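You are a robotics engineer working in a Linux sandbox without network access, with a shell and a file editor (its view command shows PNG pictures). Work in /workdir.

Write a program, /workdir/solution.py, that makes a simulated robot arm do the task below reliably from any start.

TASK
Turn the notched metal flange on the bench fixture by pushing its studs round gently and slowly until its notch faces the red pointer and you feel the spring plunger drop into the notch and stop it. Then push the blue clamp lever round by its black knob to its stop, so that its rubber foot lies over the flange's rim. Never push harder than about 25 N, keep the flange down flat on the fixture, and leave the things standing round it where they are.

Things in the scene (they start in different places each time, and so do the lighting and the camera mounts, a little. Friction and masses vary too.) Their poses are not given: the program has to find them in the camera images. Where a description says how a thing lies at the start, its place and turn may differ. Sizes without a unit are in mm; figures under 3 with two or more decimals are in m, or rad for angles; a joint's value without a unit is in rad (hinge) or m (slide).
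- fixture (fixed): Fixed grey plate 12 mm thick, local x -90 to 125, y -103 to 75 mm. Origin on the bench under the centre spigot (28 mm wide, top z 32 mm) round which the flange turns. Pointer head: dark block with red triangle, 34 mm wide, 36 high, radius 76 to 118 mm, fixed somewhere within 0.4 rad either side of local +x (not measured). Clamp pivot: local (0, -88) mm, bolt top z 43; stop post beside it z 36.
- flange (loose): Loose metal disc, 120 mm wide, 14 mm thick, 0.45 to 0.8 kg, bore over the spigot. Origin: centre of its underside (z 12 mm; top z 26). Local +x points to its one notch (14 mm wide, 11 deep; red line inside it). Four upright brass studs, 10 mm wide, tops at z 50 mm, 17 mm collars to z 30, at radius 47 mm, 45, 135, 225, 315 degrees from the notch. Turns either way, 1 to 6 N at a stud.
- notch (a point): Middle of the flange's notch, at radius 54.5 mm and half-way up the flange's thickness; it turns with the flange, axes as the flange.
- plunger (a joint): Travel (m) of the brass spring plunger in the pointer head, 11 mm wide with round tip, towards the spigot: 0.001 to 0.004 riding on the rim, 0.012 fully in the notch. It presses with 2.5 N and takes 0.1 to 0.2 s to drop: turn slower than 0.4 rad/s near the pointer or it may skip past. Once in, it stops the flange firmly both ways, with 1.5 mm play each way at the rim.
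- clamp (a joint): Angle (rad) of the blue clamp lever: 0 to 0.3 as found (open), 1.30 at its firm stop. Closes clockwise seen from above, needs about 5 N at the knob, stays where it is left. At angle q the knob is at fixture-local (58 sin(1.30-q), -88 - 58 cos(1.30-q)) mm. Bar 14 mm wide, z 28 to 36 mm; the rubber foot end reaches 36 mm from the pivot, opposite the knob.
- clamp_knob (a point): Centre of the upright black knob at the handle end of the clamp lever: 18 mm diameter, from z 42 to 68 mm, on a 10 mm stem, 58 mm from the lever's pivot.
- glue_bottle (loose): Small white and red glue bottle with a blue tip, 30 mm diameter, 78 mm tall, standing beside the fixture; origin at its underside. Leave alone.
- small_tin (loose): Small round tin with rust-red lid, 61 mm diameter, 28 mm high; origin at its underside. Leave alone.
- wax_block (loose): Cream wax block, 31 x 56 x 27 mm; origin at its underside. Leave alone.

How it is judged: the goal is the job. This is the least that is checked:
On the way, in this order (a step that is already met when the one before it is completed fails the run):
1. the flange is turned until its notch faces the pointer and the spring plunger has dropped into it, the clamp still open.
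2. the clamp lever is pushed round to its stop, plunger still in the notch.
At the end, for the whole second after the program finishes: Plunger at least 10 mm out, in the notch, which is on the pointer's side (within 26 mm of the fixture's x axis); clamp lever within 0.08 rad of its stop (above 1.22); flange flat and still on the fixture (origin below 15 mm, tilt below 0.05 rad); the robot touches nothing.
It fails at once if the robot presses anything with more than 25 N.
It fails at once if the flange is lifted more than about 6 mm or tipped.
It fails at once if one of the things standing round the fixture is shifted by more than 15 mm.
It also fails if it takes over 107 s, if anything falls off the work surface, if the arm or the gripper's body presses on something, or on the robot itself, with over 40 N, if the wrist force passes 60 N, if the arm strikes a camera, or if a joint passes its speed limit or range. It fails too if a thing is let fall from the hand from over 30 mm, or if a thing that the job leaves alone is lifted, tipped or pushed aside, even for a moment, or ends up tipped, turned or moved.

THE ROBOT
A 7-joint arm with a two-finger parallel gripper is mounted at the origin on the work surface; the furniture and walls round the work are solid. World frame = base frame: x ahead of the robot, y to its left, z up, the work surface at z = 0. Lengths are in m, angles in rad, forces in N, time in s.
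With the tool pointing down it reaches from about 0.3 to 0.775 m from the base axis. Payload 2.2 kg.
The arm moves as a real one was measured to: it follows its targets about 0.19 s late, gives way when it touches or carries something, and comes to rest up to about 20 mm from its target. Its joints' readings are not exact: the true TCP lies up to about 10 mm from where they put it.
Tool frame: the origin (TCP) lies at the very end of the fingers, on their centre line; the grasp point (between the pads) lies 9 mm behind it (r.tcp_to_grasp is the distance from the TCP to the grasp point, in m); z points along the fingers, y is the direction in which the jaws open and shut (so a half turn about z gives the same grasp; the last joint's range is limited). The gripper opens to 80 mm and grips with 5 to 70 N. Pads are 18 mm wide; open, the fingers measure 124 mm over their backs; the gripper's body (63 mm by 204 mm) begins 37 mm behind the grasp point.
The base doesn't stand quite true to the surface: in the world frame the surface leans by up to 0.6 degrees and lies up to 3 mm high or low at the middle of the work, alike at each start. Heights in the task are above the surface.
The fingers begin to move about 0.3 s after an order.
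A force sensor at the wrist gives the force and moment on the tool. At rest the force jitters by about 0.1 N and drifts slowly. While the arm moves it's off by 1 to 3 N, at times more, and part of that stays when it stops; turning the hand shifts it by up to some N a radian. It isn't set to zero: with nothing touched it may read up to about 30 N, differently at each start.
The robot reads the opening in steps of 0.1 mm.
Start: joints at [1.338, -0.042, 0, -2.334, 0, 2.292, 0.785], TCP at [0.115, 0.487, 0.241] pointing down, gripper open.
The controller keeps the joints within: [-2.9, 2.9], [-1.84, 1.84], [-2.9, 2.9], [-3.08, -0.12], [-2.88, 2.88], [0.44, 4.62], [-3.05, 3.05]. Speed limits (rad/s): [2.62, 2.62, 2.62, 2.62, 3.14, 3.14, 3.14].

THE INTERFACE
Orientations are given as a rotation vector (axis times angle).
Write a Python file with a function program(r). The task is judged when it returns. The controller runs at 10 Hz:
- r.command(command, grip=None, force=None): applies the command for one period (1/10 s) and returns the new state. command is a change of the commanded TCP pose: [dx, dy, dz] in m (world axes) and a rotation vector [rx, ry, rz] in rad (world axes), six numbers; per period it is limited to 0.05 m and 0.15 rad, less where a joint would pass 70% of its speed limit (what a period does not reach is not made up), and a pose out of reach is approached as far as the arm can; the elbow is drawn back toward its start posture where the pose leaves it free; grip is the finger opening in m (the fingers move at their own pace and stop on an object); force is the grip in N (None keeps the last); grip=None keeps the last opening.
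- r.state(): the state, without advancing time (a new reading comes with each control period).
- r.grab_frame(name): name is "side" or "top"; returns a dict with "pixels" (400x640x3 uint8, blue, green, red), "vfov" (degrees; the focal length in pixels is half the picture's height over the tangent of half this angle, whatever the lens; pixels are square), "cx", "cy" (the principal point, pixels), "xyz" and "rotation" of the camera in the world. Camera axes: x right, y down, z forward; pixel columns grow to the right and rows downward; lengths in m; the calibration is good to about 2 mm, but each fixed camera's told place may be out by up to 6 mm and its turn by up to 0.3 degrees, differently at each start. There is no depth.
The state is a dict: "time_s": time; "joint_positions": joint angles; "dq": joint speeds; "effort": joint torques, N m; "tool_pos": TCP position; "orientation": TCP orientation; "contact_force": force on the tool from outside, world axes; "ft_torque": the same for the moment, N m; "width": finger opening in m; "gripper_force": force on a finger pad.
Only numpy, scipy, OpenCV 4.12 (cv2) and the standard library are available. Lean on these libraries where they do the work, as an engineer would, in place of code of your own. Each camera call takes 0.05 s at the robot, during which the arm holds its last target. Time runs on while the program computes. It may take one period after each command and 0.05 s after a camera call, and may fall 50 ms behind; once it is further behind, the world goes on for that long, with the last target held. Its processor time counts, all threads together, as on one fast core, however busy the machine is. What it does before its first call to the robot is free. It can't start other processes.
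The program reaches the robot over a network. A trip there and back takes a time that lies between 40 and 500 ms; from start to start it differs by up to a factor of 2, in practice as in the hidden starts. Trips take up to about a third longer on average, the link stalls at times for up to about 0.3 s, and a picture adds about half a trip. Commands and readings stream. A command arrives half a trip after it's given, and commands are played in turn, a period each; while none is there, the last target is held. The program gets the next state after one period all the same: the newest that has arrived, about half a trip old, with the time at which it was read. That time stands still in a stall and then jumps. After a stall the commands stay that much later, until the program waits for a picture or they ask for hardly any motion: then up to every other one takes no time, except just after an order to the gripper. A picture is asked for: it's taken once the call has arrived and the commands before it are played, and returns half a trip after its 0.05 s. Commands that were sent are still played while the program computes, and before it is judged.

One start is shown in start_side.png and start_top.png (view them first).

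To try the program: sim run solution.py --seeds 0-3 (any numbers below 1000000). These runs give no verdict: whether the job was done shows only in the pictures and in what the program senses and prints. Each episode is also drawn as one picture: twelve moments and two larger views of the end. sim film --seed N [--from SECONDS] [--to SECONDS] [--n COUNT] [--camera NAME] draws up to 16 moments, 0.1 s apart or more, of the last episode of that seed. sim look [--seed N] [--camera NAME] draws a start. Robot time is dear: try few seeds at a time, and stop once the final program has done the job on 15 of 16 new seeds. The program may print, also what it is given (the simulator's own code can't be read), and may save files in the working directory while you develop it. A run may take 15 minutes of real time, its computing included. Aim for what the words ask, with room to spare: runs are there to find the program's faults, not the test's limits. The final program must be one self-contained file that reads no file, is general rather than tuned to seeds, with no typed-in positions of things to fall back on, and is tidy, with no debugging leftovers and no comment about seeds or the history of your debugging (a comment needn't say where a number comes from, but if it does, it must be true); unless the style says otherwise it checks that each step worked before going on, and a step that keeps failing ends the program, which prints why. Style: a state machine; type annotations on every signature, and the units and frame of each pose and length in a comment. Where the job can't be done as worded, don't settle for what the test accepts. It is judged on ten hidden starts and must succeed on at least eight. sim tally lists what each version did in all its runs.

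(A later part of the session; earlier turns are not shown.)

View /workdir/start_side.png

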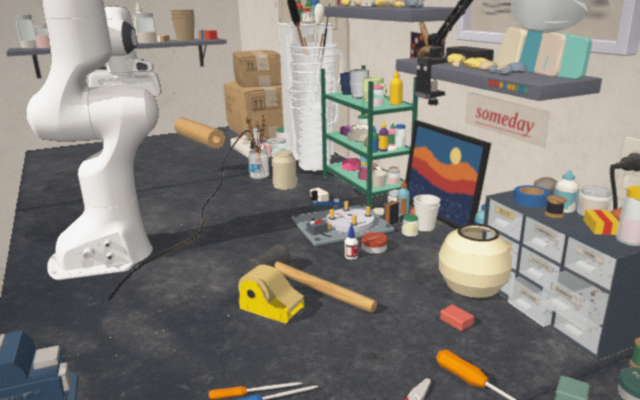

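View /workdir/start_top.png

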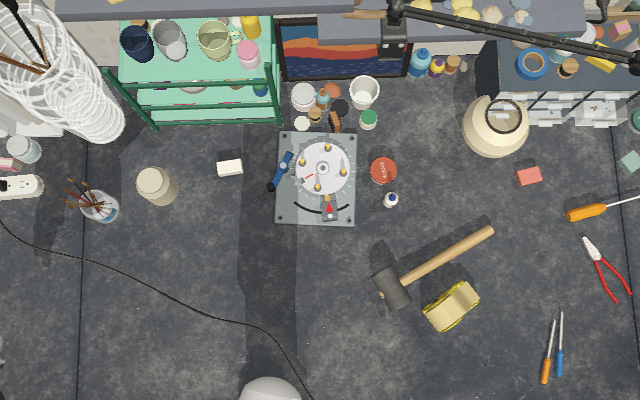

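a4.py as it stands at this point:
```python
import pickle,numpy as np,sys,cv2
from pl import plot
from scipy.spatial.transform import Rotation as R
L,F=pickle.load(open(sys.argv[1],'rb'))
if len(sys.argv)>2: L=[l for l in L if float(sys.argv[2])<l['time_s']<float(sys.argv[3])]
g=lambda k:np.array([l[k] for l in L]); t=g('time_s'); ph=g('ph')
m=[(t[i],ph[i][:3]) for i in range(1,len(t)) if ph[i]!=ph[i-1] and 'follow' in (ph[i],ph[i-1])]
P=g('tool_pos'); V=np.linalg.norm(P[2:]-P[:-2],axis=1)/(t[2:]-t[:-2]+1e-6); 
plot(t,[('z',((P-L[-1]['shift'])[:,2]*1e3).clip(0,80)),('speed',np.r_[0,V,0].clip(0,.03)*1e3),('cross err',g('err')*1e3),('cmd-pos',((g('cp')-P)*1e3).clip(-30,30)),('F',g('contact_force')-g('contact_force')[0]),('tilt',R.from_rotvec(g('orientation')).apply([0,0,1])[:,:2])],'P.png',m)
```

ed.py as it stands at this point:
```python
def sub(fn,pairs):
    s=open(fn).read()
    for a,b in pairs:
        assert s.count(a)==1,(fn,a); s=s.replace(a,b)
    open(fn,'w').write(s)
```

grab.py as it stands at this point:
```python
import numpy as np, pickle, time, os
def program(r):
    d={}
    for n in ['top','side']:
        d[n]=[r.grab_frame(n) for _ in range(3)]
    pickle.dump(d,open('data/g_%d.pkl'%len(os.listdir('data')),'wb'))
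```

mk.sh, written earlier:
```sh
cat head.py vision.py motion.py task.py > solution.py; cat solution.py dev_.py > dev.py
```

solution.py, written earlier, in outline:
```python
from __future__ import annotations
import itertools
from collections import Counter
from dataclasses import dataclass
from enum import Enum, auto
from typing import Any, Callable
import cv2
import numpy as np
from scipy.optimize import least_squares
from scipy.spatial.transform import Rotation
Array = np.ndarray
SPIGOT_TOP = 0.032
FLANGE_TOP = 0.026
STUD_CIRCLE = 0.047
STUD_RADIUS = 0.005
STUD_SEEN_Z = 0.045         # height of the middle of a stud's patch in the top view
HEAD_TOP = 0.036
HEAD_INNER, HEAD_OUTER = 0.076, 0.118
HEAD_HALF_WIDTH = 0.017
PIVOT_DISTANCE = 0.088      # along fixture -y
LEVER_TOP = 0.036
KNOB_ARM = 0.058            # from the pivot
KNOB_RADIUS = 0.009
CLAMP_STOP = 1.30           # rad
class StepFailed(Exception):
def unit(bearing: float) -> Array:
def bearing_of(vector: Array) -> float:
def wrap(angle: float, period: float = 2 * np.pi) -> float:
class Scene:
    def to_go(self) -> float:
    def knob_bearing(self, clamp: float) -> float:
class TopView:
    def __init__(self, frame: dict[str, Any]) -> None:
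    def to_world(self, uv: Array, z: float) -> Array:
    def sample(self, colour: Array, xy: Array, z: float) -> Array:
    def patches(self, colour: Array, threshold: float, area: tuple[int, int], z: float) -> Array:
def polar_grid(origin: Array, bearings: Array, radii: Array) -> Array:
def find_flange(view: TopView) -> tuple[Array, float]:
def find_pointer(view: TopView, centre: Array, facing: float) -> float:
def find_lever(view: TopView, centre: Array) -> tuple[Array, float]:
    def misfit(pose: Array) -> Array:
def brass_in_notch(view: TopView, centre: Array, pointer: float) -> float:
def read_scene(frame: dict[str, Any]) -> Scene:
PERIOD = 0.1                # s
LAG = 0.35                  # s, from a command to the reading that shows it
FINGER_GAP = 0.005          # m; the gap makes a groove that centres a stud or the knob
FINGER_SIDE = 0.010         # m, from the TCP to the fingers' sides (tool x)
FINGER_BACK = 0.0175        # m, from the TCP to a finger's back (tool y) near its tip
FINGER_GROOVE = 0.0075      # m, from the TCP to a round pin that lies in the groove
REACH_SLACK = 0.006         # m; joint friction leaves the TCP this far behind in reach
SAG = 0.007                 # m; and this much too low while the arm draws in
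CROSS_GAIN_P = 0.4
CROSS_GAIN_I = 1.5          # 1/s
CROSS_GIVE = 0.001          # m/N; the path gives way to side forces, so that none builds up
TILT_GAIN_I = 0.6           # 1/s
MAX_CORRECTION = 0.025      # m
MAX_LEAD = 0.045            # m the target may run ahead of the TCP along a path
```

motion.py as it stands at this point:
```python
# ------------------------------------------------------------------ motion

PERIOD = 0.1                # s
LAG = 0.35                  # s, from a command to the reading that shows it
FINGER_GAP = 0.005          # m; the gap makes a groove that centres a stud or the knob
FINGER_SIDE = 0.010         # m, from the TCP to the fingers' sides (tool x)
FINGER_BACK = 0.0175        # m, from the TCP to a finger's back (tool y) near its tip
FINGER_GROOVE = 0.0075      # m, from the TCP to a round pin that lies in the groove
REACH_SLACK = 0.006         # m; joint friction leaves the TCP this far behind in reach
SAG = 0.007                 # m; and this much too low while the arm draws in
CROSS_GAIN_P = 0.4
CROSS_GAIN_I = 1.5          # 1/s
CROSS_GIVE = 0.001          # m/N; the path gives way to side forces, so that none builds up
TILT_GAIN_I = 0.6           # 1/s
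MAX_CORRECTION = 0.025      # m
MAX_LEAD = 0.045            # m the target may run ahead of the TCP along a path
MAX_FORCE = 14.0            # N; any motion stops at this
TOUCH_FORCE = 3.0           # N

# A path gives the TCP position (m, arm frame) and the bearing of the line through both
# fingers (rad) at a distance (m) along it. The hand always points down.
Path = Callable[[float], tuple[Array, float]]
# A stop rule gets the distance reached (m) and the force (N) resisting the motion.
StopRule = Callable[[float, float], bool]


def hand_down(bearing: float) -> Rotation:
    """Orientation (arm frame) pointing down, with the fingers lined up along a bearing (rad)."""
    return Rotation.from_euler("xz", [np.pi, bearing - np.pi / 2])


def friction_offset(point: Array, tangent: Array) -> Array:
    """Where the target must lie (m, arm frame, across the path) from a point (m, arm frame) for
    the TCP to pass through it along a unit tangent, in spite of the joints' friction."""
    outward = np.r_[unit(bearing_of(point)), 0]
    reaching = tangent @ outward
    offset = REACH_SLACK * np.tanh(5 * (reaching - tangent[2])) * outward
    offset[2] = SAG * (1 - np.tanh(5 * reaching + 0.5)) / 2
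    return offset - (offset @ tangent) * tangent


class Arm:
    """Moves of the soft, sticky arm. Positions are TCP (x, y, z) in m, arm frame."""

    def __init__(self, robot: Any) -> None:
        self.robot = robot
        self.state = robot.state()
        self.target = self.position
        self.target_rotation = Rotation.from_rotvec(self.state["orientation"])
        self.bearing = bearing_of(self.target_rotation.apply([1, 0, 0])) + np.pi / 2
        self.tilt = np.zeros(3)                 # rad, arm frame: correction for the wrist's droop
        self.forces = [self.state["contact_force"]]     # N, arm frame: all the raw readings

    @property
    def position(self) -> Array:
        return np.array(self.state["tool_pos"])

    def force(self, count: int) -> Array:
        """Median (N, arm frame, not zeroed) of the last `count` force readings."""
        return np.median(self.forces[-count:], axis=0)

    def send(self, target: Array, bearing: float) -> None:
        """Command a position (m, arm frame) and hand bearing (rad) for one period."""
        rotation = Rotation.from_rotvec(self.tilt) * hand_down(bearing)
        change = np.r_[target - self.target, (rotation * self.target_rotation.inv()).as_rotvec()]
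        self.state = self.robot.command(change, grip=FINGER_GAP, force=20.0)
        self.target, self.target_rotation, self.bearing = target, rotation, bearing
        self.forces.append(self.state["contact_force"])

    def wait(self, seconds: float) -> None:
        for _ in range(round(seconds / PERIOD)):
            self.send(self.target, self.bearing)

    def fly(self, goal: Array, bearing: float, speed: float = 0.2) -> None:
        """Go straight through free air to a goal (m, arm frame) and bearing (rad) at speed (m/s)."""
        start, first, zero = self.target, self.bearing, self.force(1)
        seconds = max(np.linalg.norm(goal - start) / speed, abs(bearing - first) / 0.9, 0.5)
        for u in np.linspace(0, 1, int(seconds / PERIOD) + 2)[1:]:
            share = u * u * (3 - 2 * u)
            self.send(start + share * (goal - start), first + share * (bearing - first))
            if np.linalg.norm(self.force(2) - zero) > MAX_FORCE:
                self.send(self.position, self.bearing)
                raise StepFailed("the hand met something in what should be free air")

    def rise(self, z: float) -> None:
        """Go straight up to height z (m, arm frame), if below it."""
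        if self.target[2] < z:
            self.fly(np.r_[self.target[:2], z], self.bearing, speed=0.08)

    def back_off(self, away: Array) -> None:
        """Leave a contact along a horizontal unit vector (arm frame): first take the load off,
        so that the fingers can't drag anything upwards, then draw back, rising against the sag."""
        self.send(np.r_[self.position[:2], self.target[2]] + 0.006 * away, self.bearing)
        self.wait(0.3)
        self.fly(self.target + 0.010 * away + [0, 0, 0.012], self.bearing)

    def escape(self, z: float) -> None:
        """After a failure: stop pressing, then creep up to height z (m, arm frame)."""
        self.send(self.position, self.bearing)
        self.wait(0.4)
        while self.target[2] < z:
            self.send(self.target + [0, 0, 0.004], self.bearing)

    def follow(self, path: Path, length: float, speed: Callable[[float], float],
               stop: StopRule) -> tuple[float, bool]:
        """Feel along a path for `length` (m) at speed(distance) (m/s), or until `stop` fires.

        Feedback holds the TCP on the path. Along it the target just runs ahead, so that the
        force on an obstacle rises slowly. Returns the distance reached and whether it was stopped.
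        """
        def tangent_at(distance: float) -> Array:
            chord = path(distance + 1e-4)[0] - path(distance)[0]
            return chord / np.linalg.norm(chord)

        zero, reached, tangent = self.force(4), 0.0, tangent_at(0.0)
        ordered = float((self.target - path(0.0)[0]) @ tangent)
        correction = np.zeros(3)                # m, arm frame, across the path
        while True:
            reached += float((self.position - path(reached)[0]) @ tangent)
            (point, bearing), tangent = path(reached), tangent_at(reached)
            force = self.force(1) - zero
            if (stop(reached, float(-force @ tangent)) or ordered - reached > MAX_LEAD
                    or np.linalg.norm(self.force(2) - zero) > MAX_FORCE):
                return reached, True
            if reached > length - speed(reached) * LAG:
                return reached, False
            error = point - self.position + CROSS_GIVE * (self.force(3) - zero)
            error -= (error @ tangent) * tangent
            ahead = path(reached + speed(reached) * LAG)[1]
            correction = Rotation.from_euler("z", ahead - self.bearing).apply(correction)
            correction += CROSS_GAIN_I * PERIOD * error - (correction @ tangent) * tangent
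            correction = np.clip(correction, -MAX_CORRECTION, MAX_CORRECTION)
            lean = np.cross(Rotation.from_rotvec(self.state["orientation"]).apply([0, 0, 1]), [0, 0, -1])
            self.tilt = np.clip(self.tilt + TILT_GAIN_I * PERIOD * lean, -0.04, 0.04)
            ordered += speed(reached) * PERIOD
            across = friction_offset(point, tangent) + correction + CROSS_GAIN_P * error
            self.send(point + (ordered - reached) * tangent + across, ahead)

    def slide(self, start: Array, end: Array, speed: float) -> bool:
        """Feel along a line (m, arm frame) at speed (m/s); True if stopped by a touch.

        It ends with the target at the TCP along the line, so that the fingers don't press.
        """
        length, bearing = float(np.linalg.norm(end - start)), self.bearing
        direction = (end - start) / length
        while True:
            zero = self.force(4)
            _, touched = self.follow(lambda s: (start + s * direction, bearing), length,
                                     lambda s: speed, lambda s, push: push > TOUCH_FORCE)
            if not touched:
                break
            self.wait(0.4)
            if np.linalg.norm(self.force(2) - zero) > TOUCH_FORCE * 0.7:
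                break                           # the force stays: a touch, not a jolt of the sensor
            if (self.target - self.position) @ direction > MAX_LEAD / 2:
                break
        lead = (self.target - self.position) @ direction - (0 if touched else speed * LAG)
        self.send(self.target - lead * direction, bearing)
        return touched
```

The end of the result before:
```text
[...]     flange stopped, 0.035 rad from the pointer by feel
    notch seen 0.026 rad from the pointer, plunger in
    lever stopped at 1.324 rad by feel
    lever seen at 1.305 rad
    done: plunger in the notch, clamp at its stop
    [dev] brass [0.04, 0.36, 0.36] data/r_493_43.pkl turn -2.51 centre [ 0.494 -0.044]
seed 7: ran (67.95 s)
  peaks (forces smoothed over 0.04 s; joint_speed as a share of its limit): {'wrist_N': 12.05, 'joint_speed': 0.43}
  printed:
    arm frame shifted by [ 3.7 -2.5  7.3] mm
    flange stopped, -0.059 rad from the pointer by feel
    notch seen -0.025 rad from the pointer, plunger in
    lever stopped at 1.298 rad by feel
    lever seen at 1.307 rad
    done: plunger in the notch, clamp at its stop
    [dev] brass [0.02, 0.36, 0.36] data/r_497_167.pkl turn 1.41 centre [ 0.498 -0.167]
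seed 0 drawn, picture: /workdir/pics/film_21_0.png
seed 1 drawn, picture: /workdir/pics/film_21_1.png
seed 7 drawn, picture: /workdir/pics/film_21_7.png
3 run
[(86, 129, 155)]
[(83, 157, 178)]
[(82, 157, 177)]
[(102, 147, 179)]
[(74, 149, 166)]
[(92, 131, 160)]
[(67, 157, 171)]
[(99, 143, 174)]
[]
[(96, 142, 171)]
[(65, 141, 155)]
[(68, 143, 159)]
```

```bash
cd /workdir; python3 a4.py data/r_493_43.pkl; mv P.png P1.png; python3 a4.py data/r_530_162.pkl 26 66
```

View /workdir/P1.png

View /workdir/P.png

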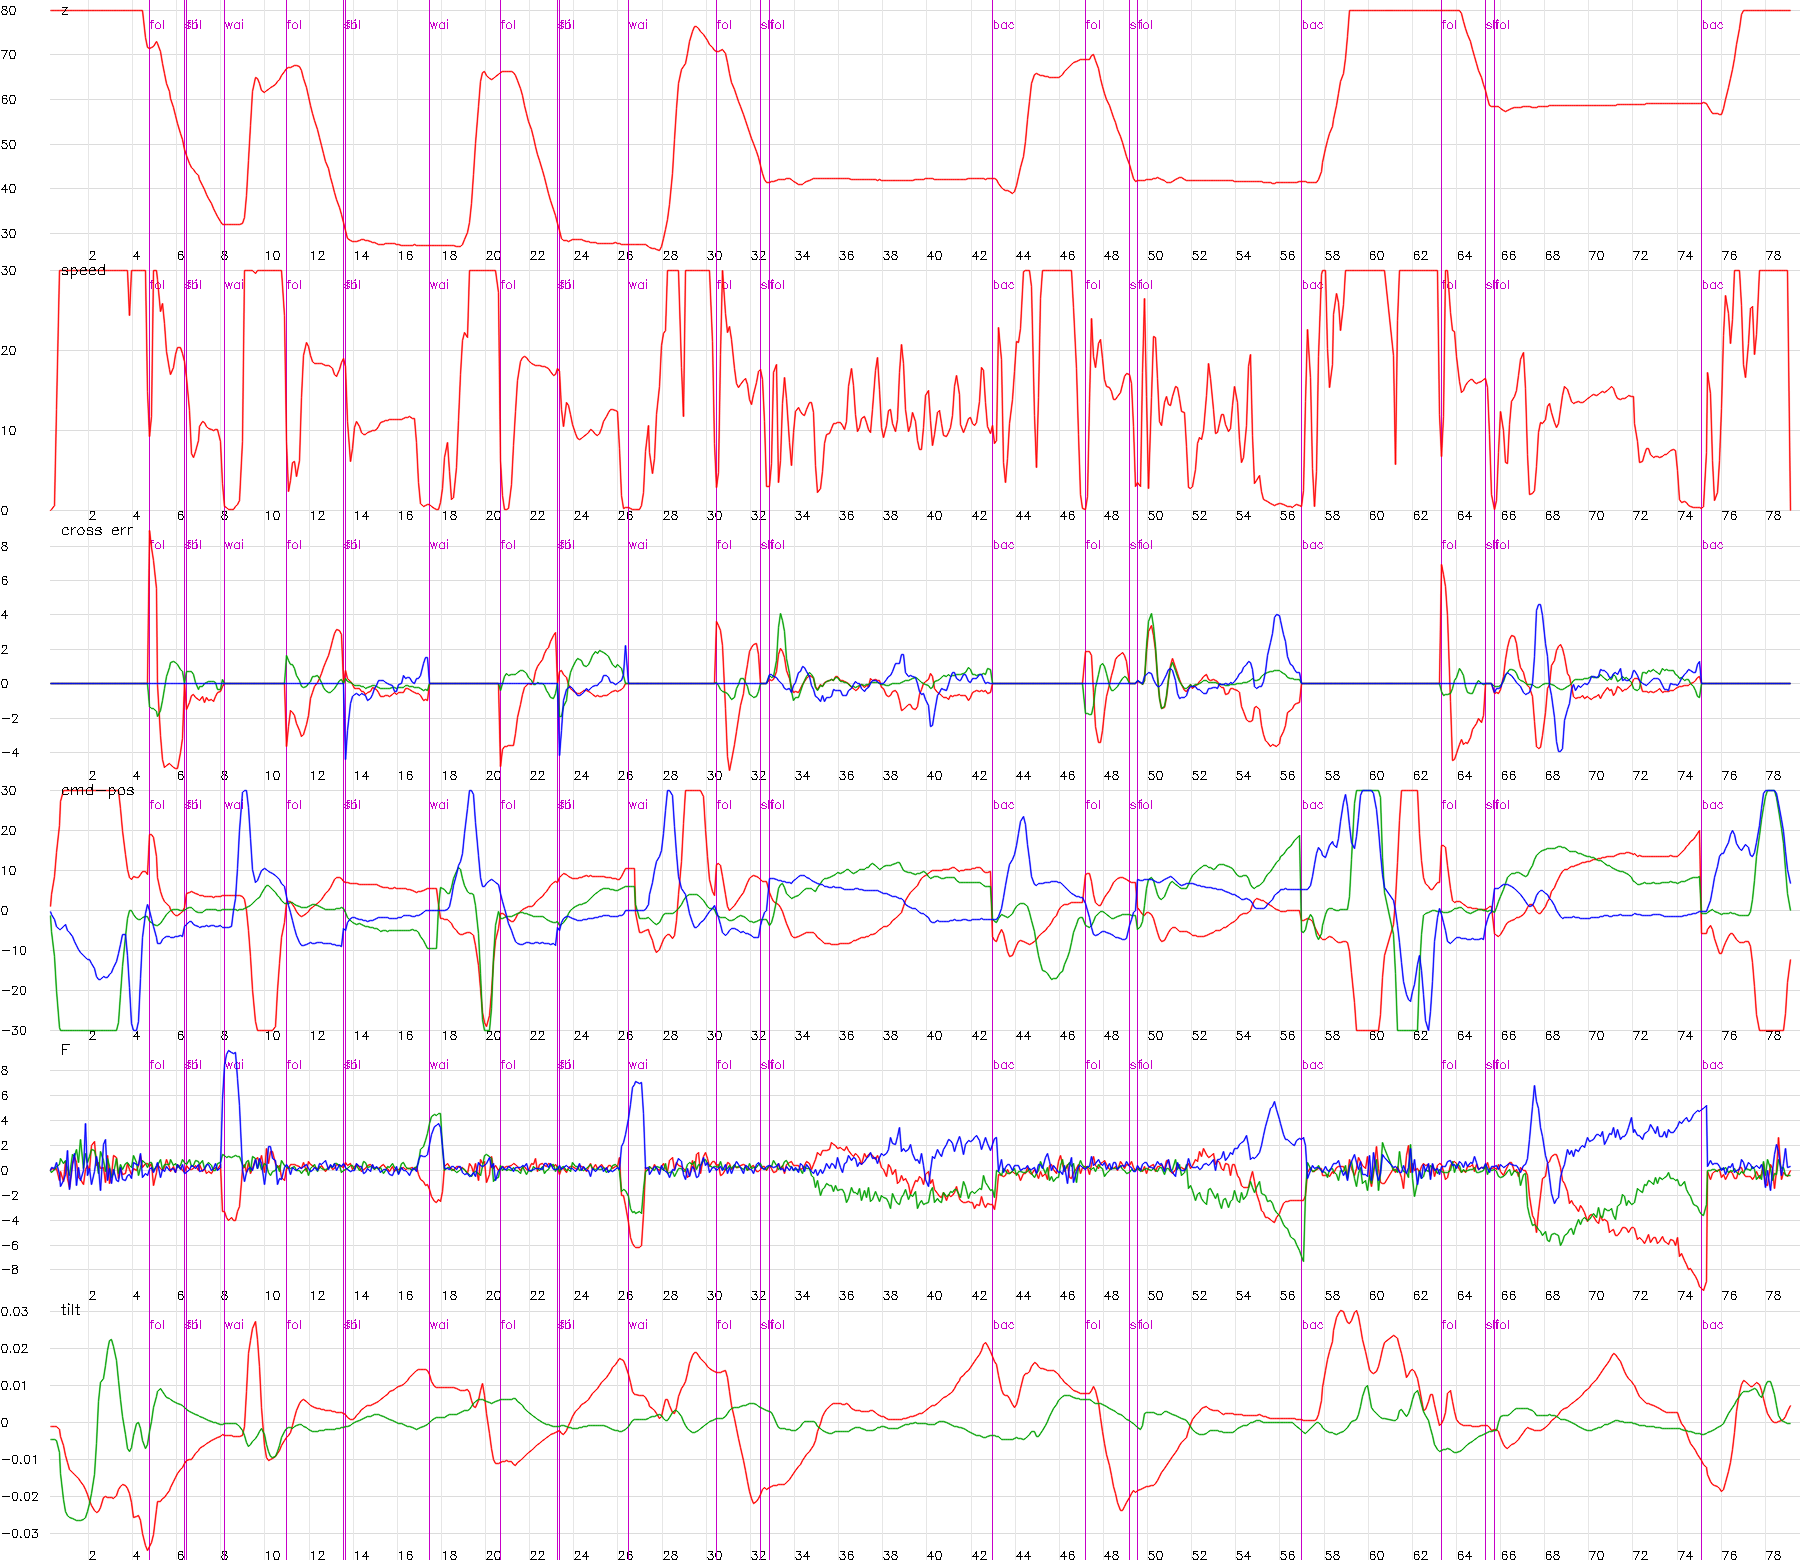

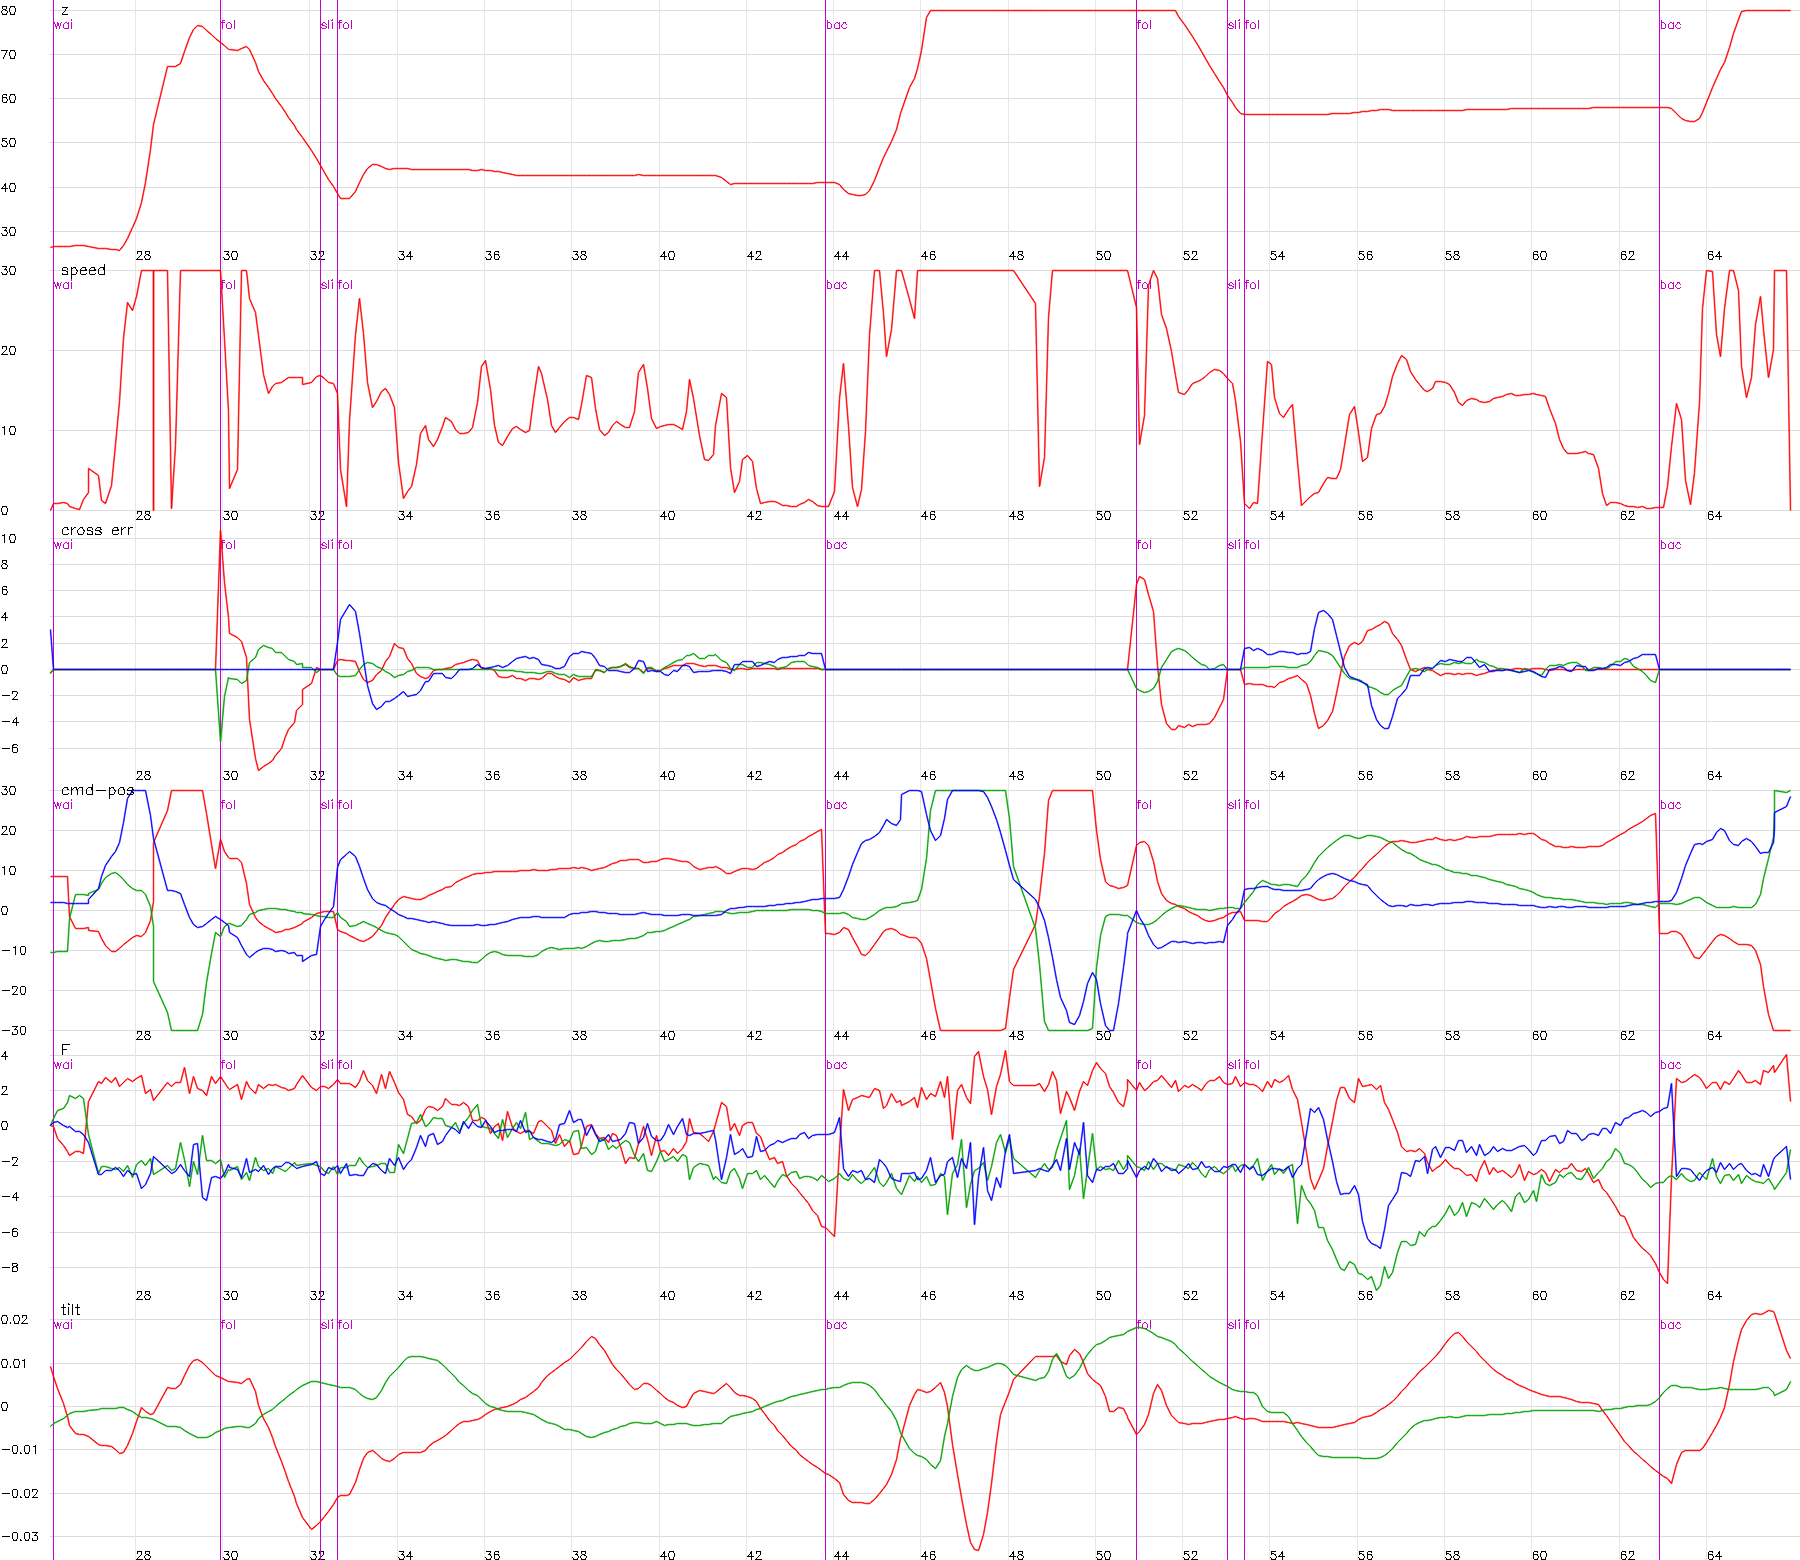

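```bash
cd /workdir; python3 - <<'E'
from ed import sub
sub('motion.py',[
("        while True:\n            reached +=","        elapsed = 0.0                           # s\n        while True:\n            reached +="),
("            error -= (error @ tangent) * tangent\n","            error -= (error @ tangent) * tangent\n            error *= np.clip(elapsed / LAG - 0.5, 0, 1)     # the first readings predate this move\n"),
("            ordered += speed(reached) * PERIOD\n","            ordered += speed(reached) * PERIOD\n            elapsed += PERIOD\n"),
("MAX_FORCE = 14.0","MAX_FORCE = 15.0"),
("""        direction = (end - start) / length
        while True:
            zero = self.force(4)
            _, touched = self.follow(lambda s: (start + s * direction, bearing), length,
                                     lambda s: speed, lambda s, push: push > TOUCH_FORCE)
""","""        direction = (end - start) / length

        def line(distance: float) -> tuple[Array, float]:
            return start + distance * direction, bearing

        def easing(distance: float) -> float:
            return speed if distance < length - 0.010 else min(speed, 0.010)

        def touch(distance: float, push: float) -> bool:
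            return push > TOUCH_FORCE

        while True:
            zero = self.force(4)
            _, touched = self.follow(line, length, easing, touch)
"""),
("(0 if touched else speed * LAG)","(0 if touched else easing(length) * LAG)"),
])
E
sh mk.sh
cat > grab.py <<'E'
import pickle, os
def program(r):
    f=r.grab_frame('top')
    pickle.dump({'top':[f]},open('data/h_%d.pkl'%(f['xyz'].sum()*1e6),'wb'))
E
sim run grab.py --seeds 100-139 | tail -1
cat > tv2.py <<'E'
from solution import *
import pickle,glob
rng=np.random.default_rng(0); bad=0;n=0; W=[];C=[];ims=[]
fs=[pickle.load(open(fn,'rb'))['top'][0] for fn in sorted(glob.glob('data/[gh]_*'))]
fs+=[f for fn in glob.glob('data/r_*') for f in pickle.load(open(fn,'rb'))[1][1:]]
for i,f in enumerate(fs):
    try: s=read_scene(f)
    except StepFailed as e: print(i,'BASE',e); cv2.imwrite(f'bad{i}.png',f['pixels']); continue
    C.append([*s.centre,abs(s.to_go),s.clamp,wrap(s.pointer-bearing_of(s.pivot-s.centre)-np.pi/2),bearing_of(s.pivot-s.centre),s.brass])
    for g in (.5,.75,1.2):
        p=np.clip(f['pixels']*g*rng.uniform(.94,1.06,3)+rng.normal(0,2,f['pixels'].shape),0,255).astype('u1'); n+=1
        try: t=read_scene(dict(f,pixels=p))
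        except StepFailed as e: print(i,g,e); continue
        W.append([np.linalg.norm(t.centre-s.centre),abs(wrap(t.to_go-s.to_go)),abs(t.clamp-s.clamp),np.linalg.norm(t.pivot-s.pivot),abs(t.brass-s.brass)])
np.set_printoptions(precision=4,suppress=True); C=np.array(C)
print(n,len(W),np.max(W,0)); print(C[:52].min(0),C[:52].max(0)); print(C[52:,-1])
E
python3 tv2.py
```

```text
40 run
20 0.5 the flange's four studs and red line are not to be seen
180 179 [0.0006 0.006  0.0111 0.0004 0.0853]
[ 0.4611 -0.2763  0.6818  0.0154 -0.4072  1.2672 -0.0372] [0.5488 0.0081 3.1341 0.3088 0.3891 1.7775 0.0434]
[0.3736 0.3731 0.3628 0.3629 0.3557 0.3551 0.3643 0.3615]
```

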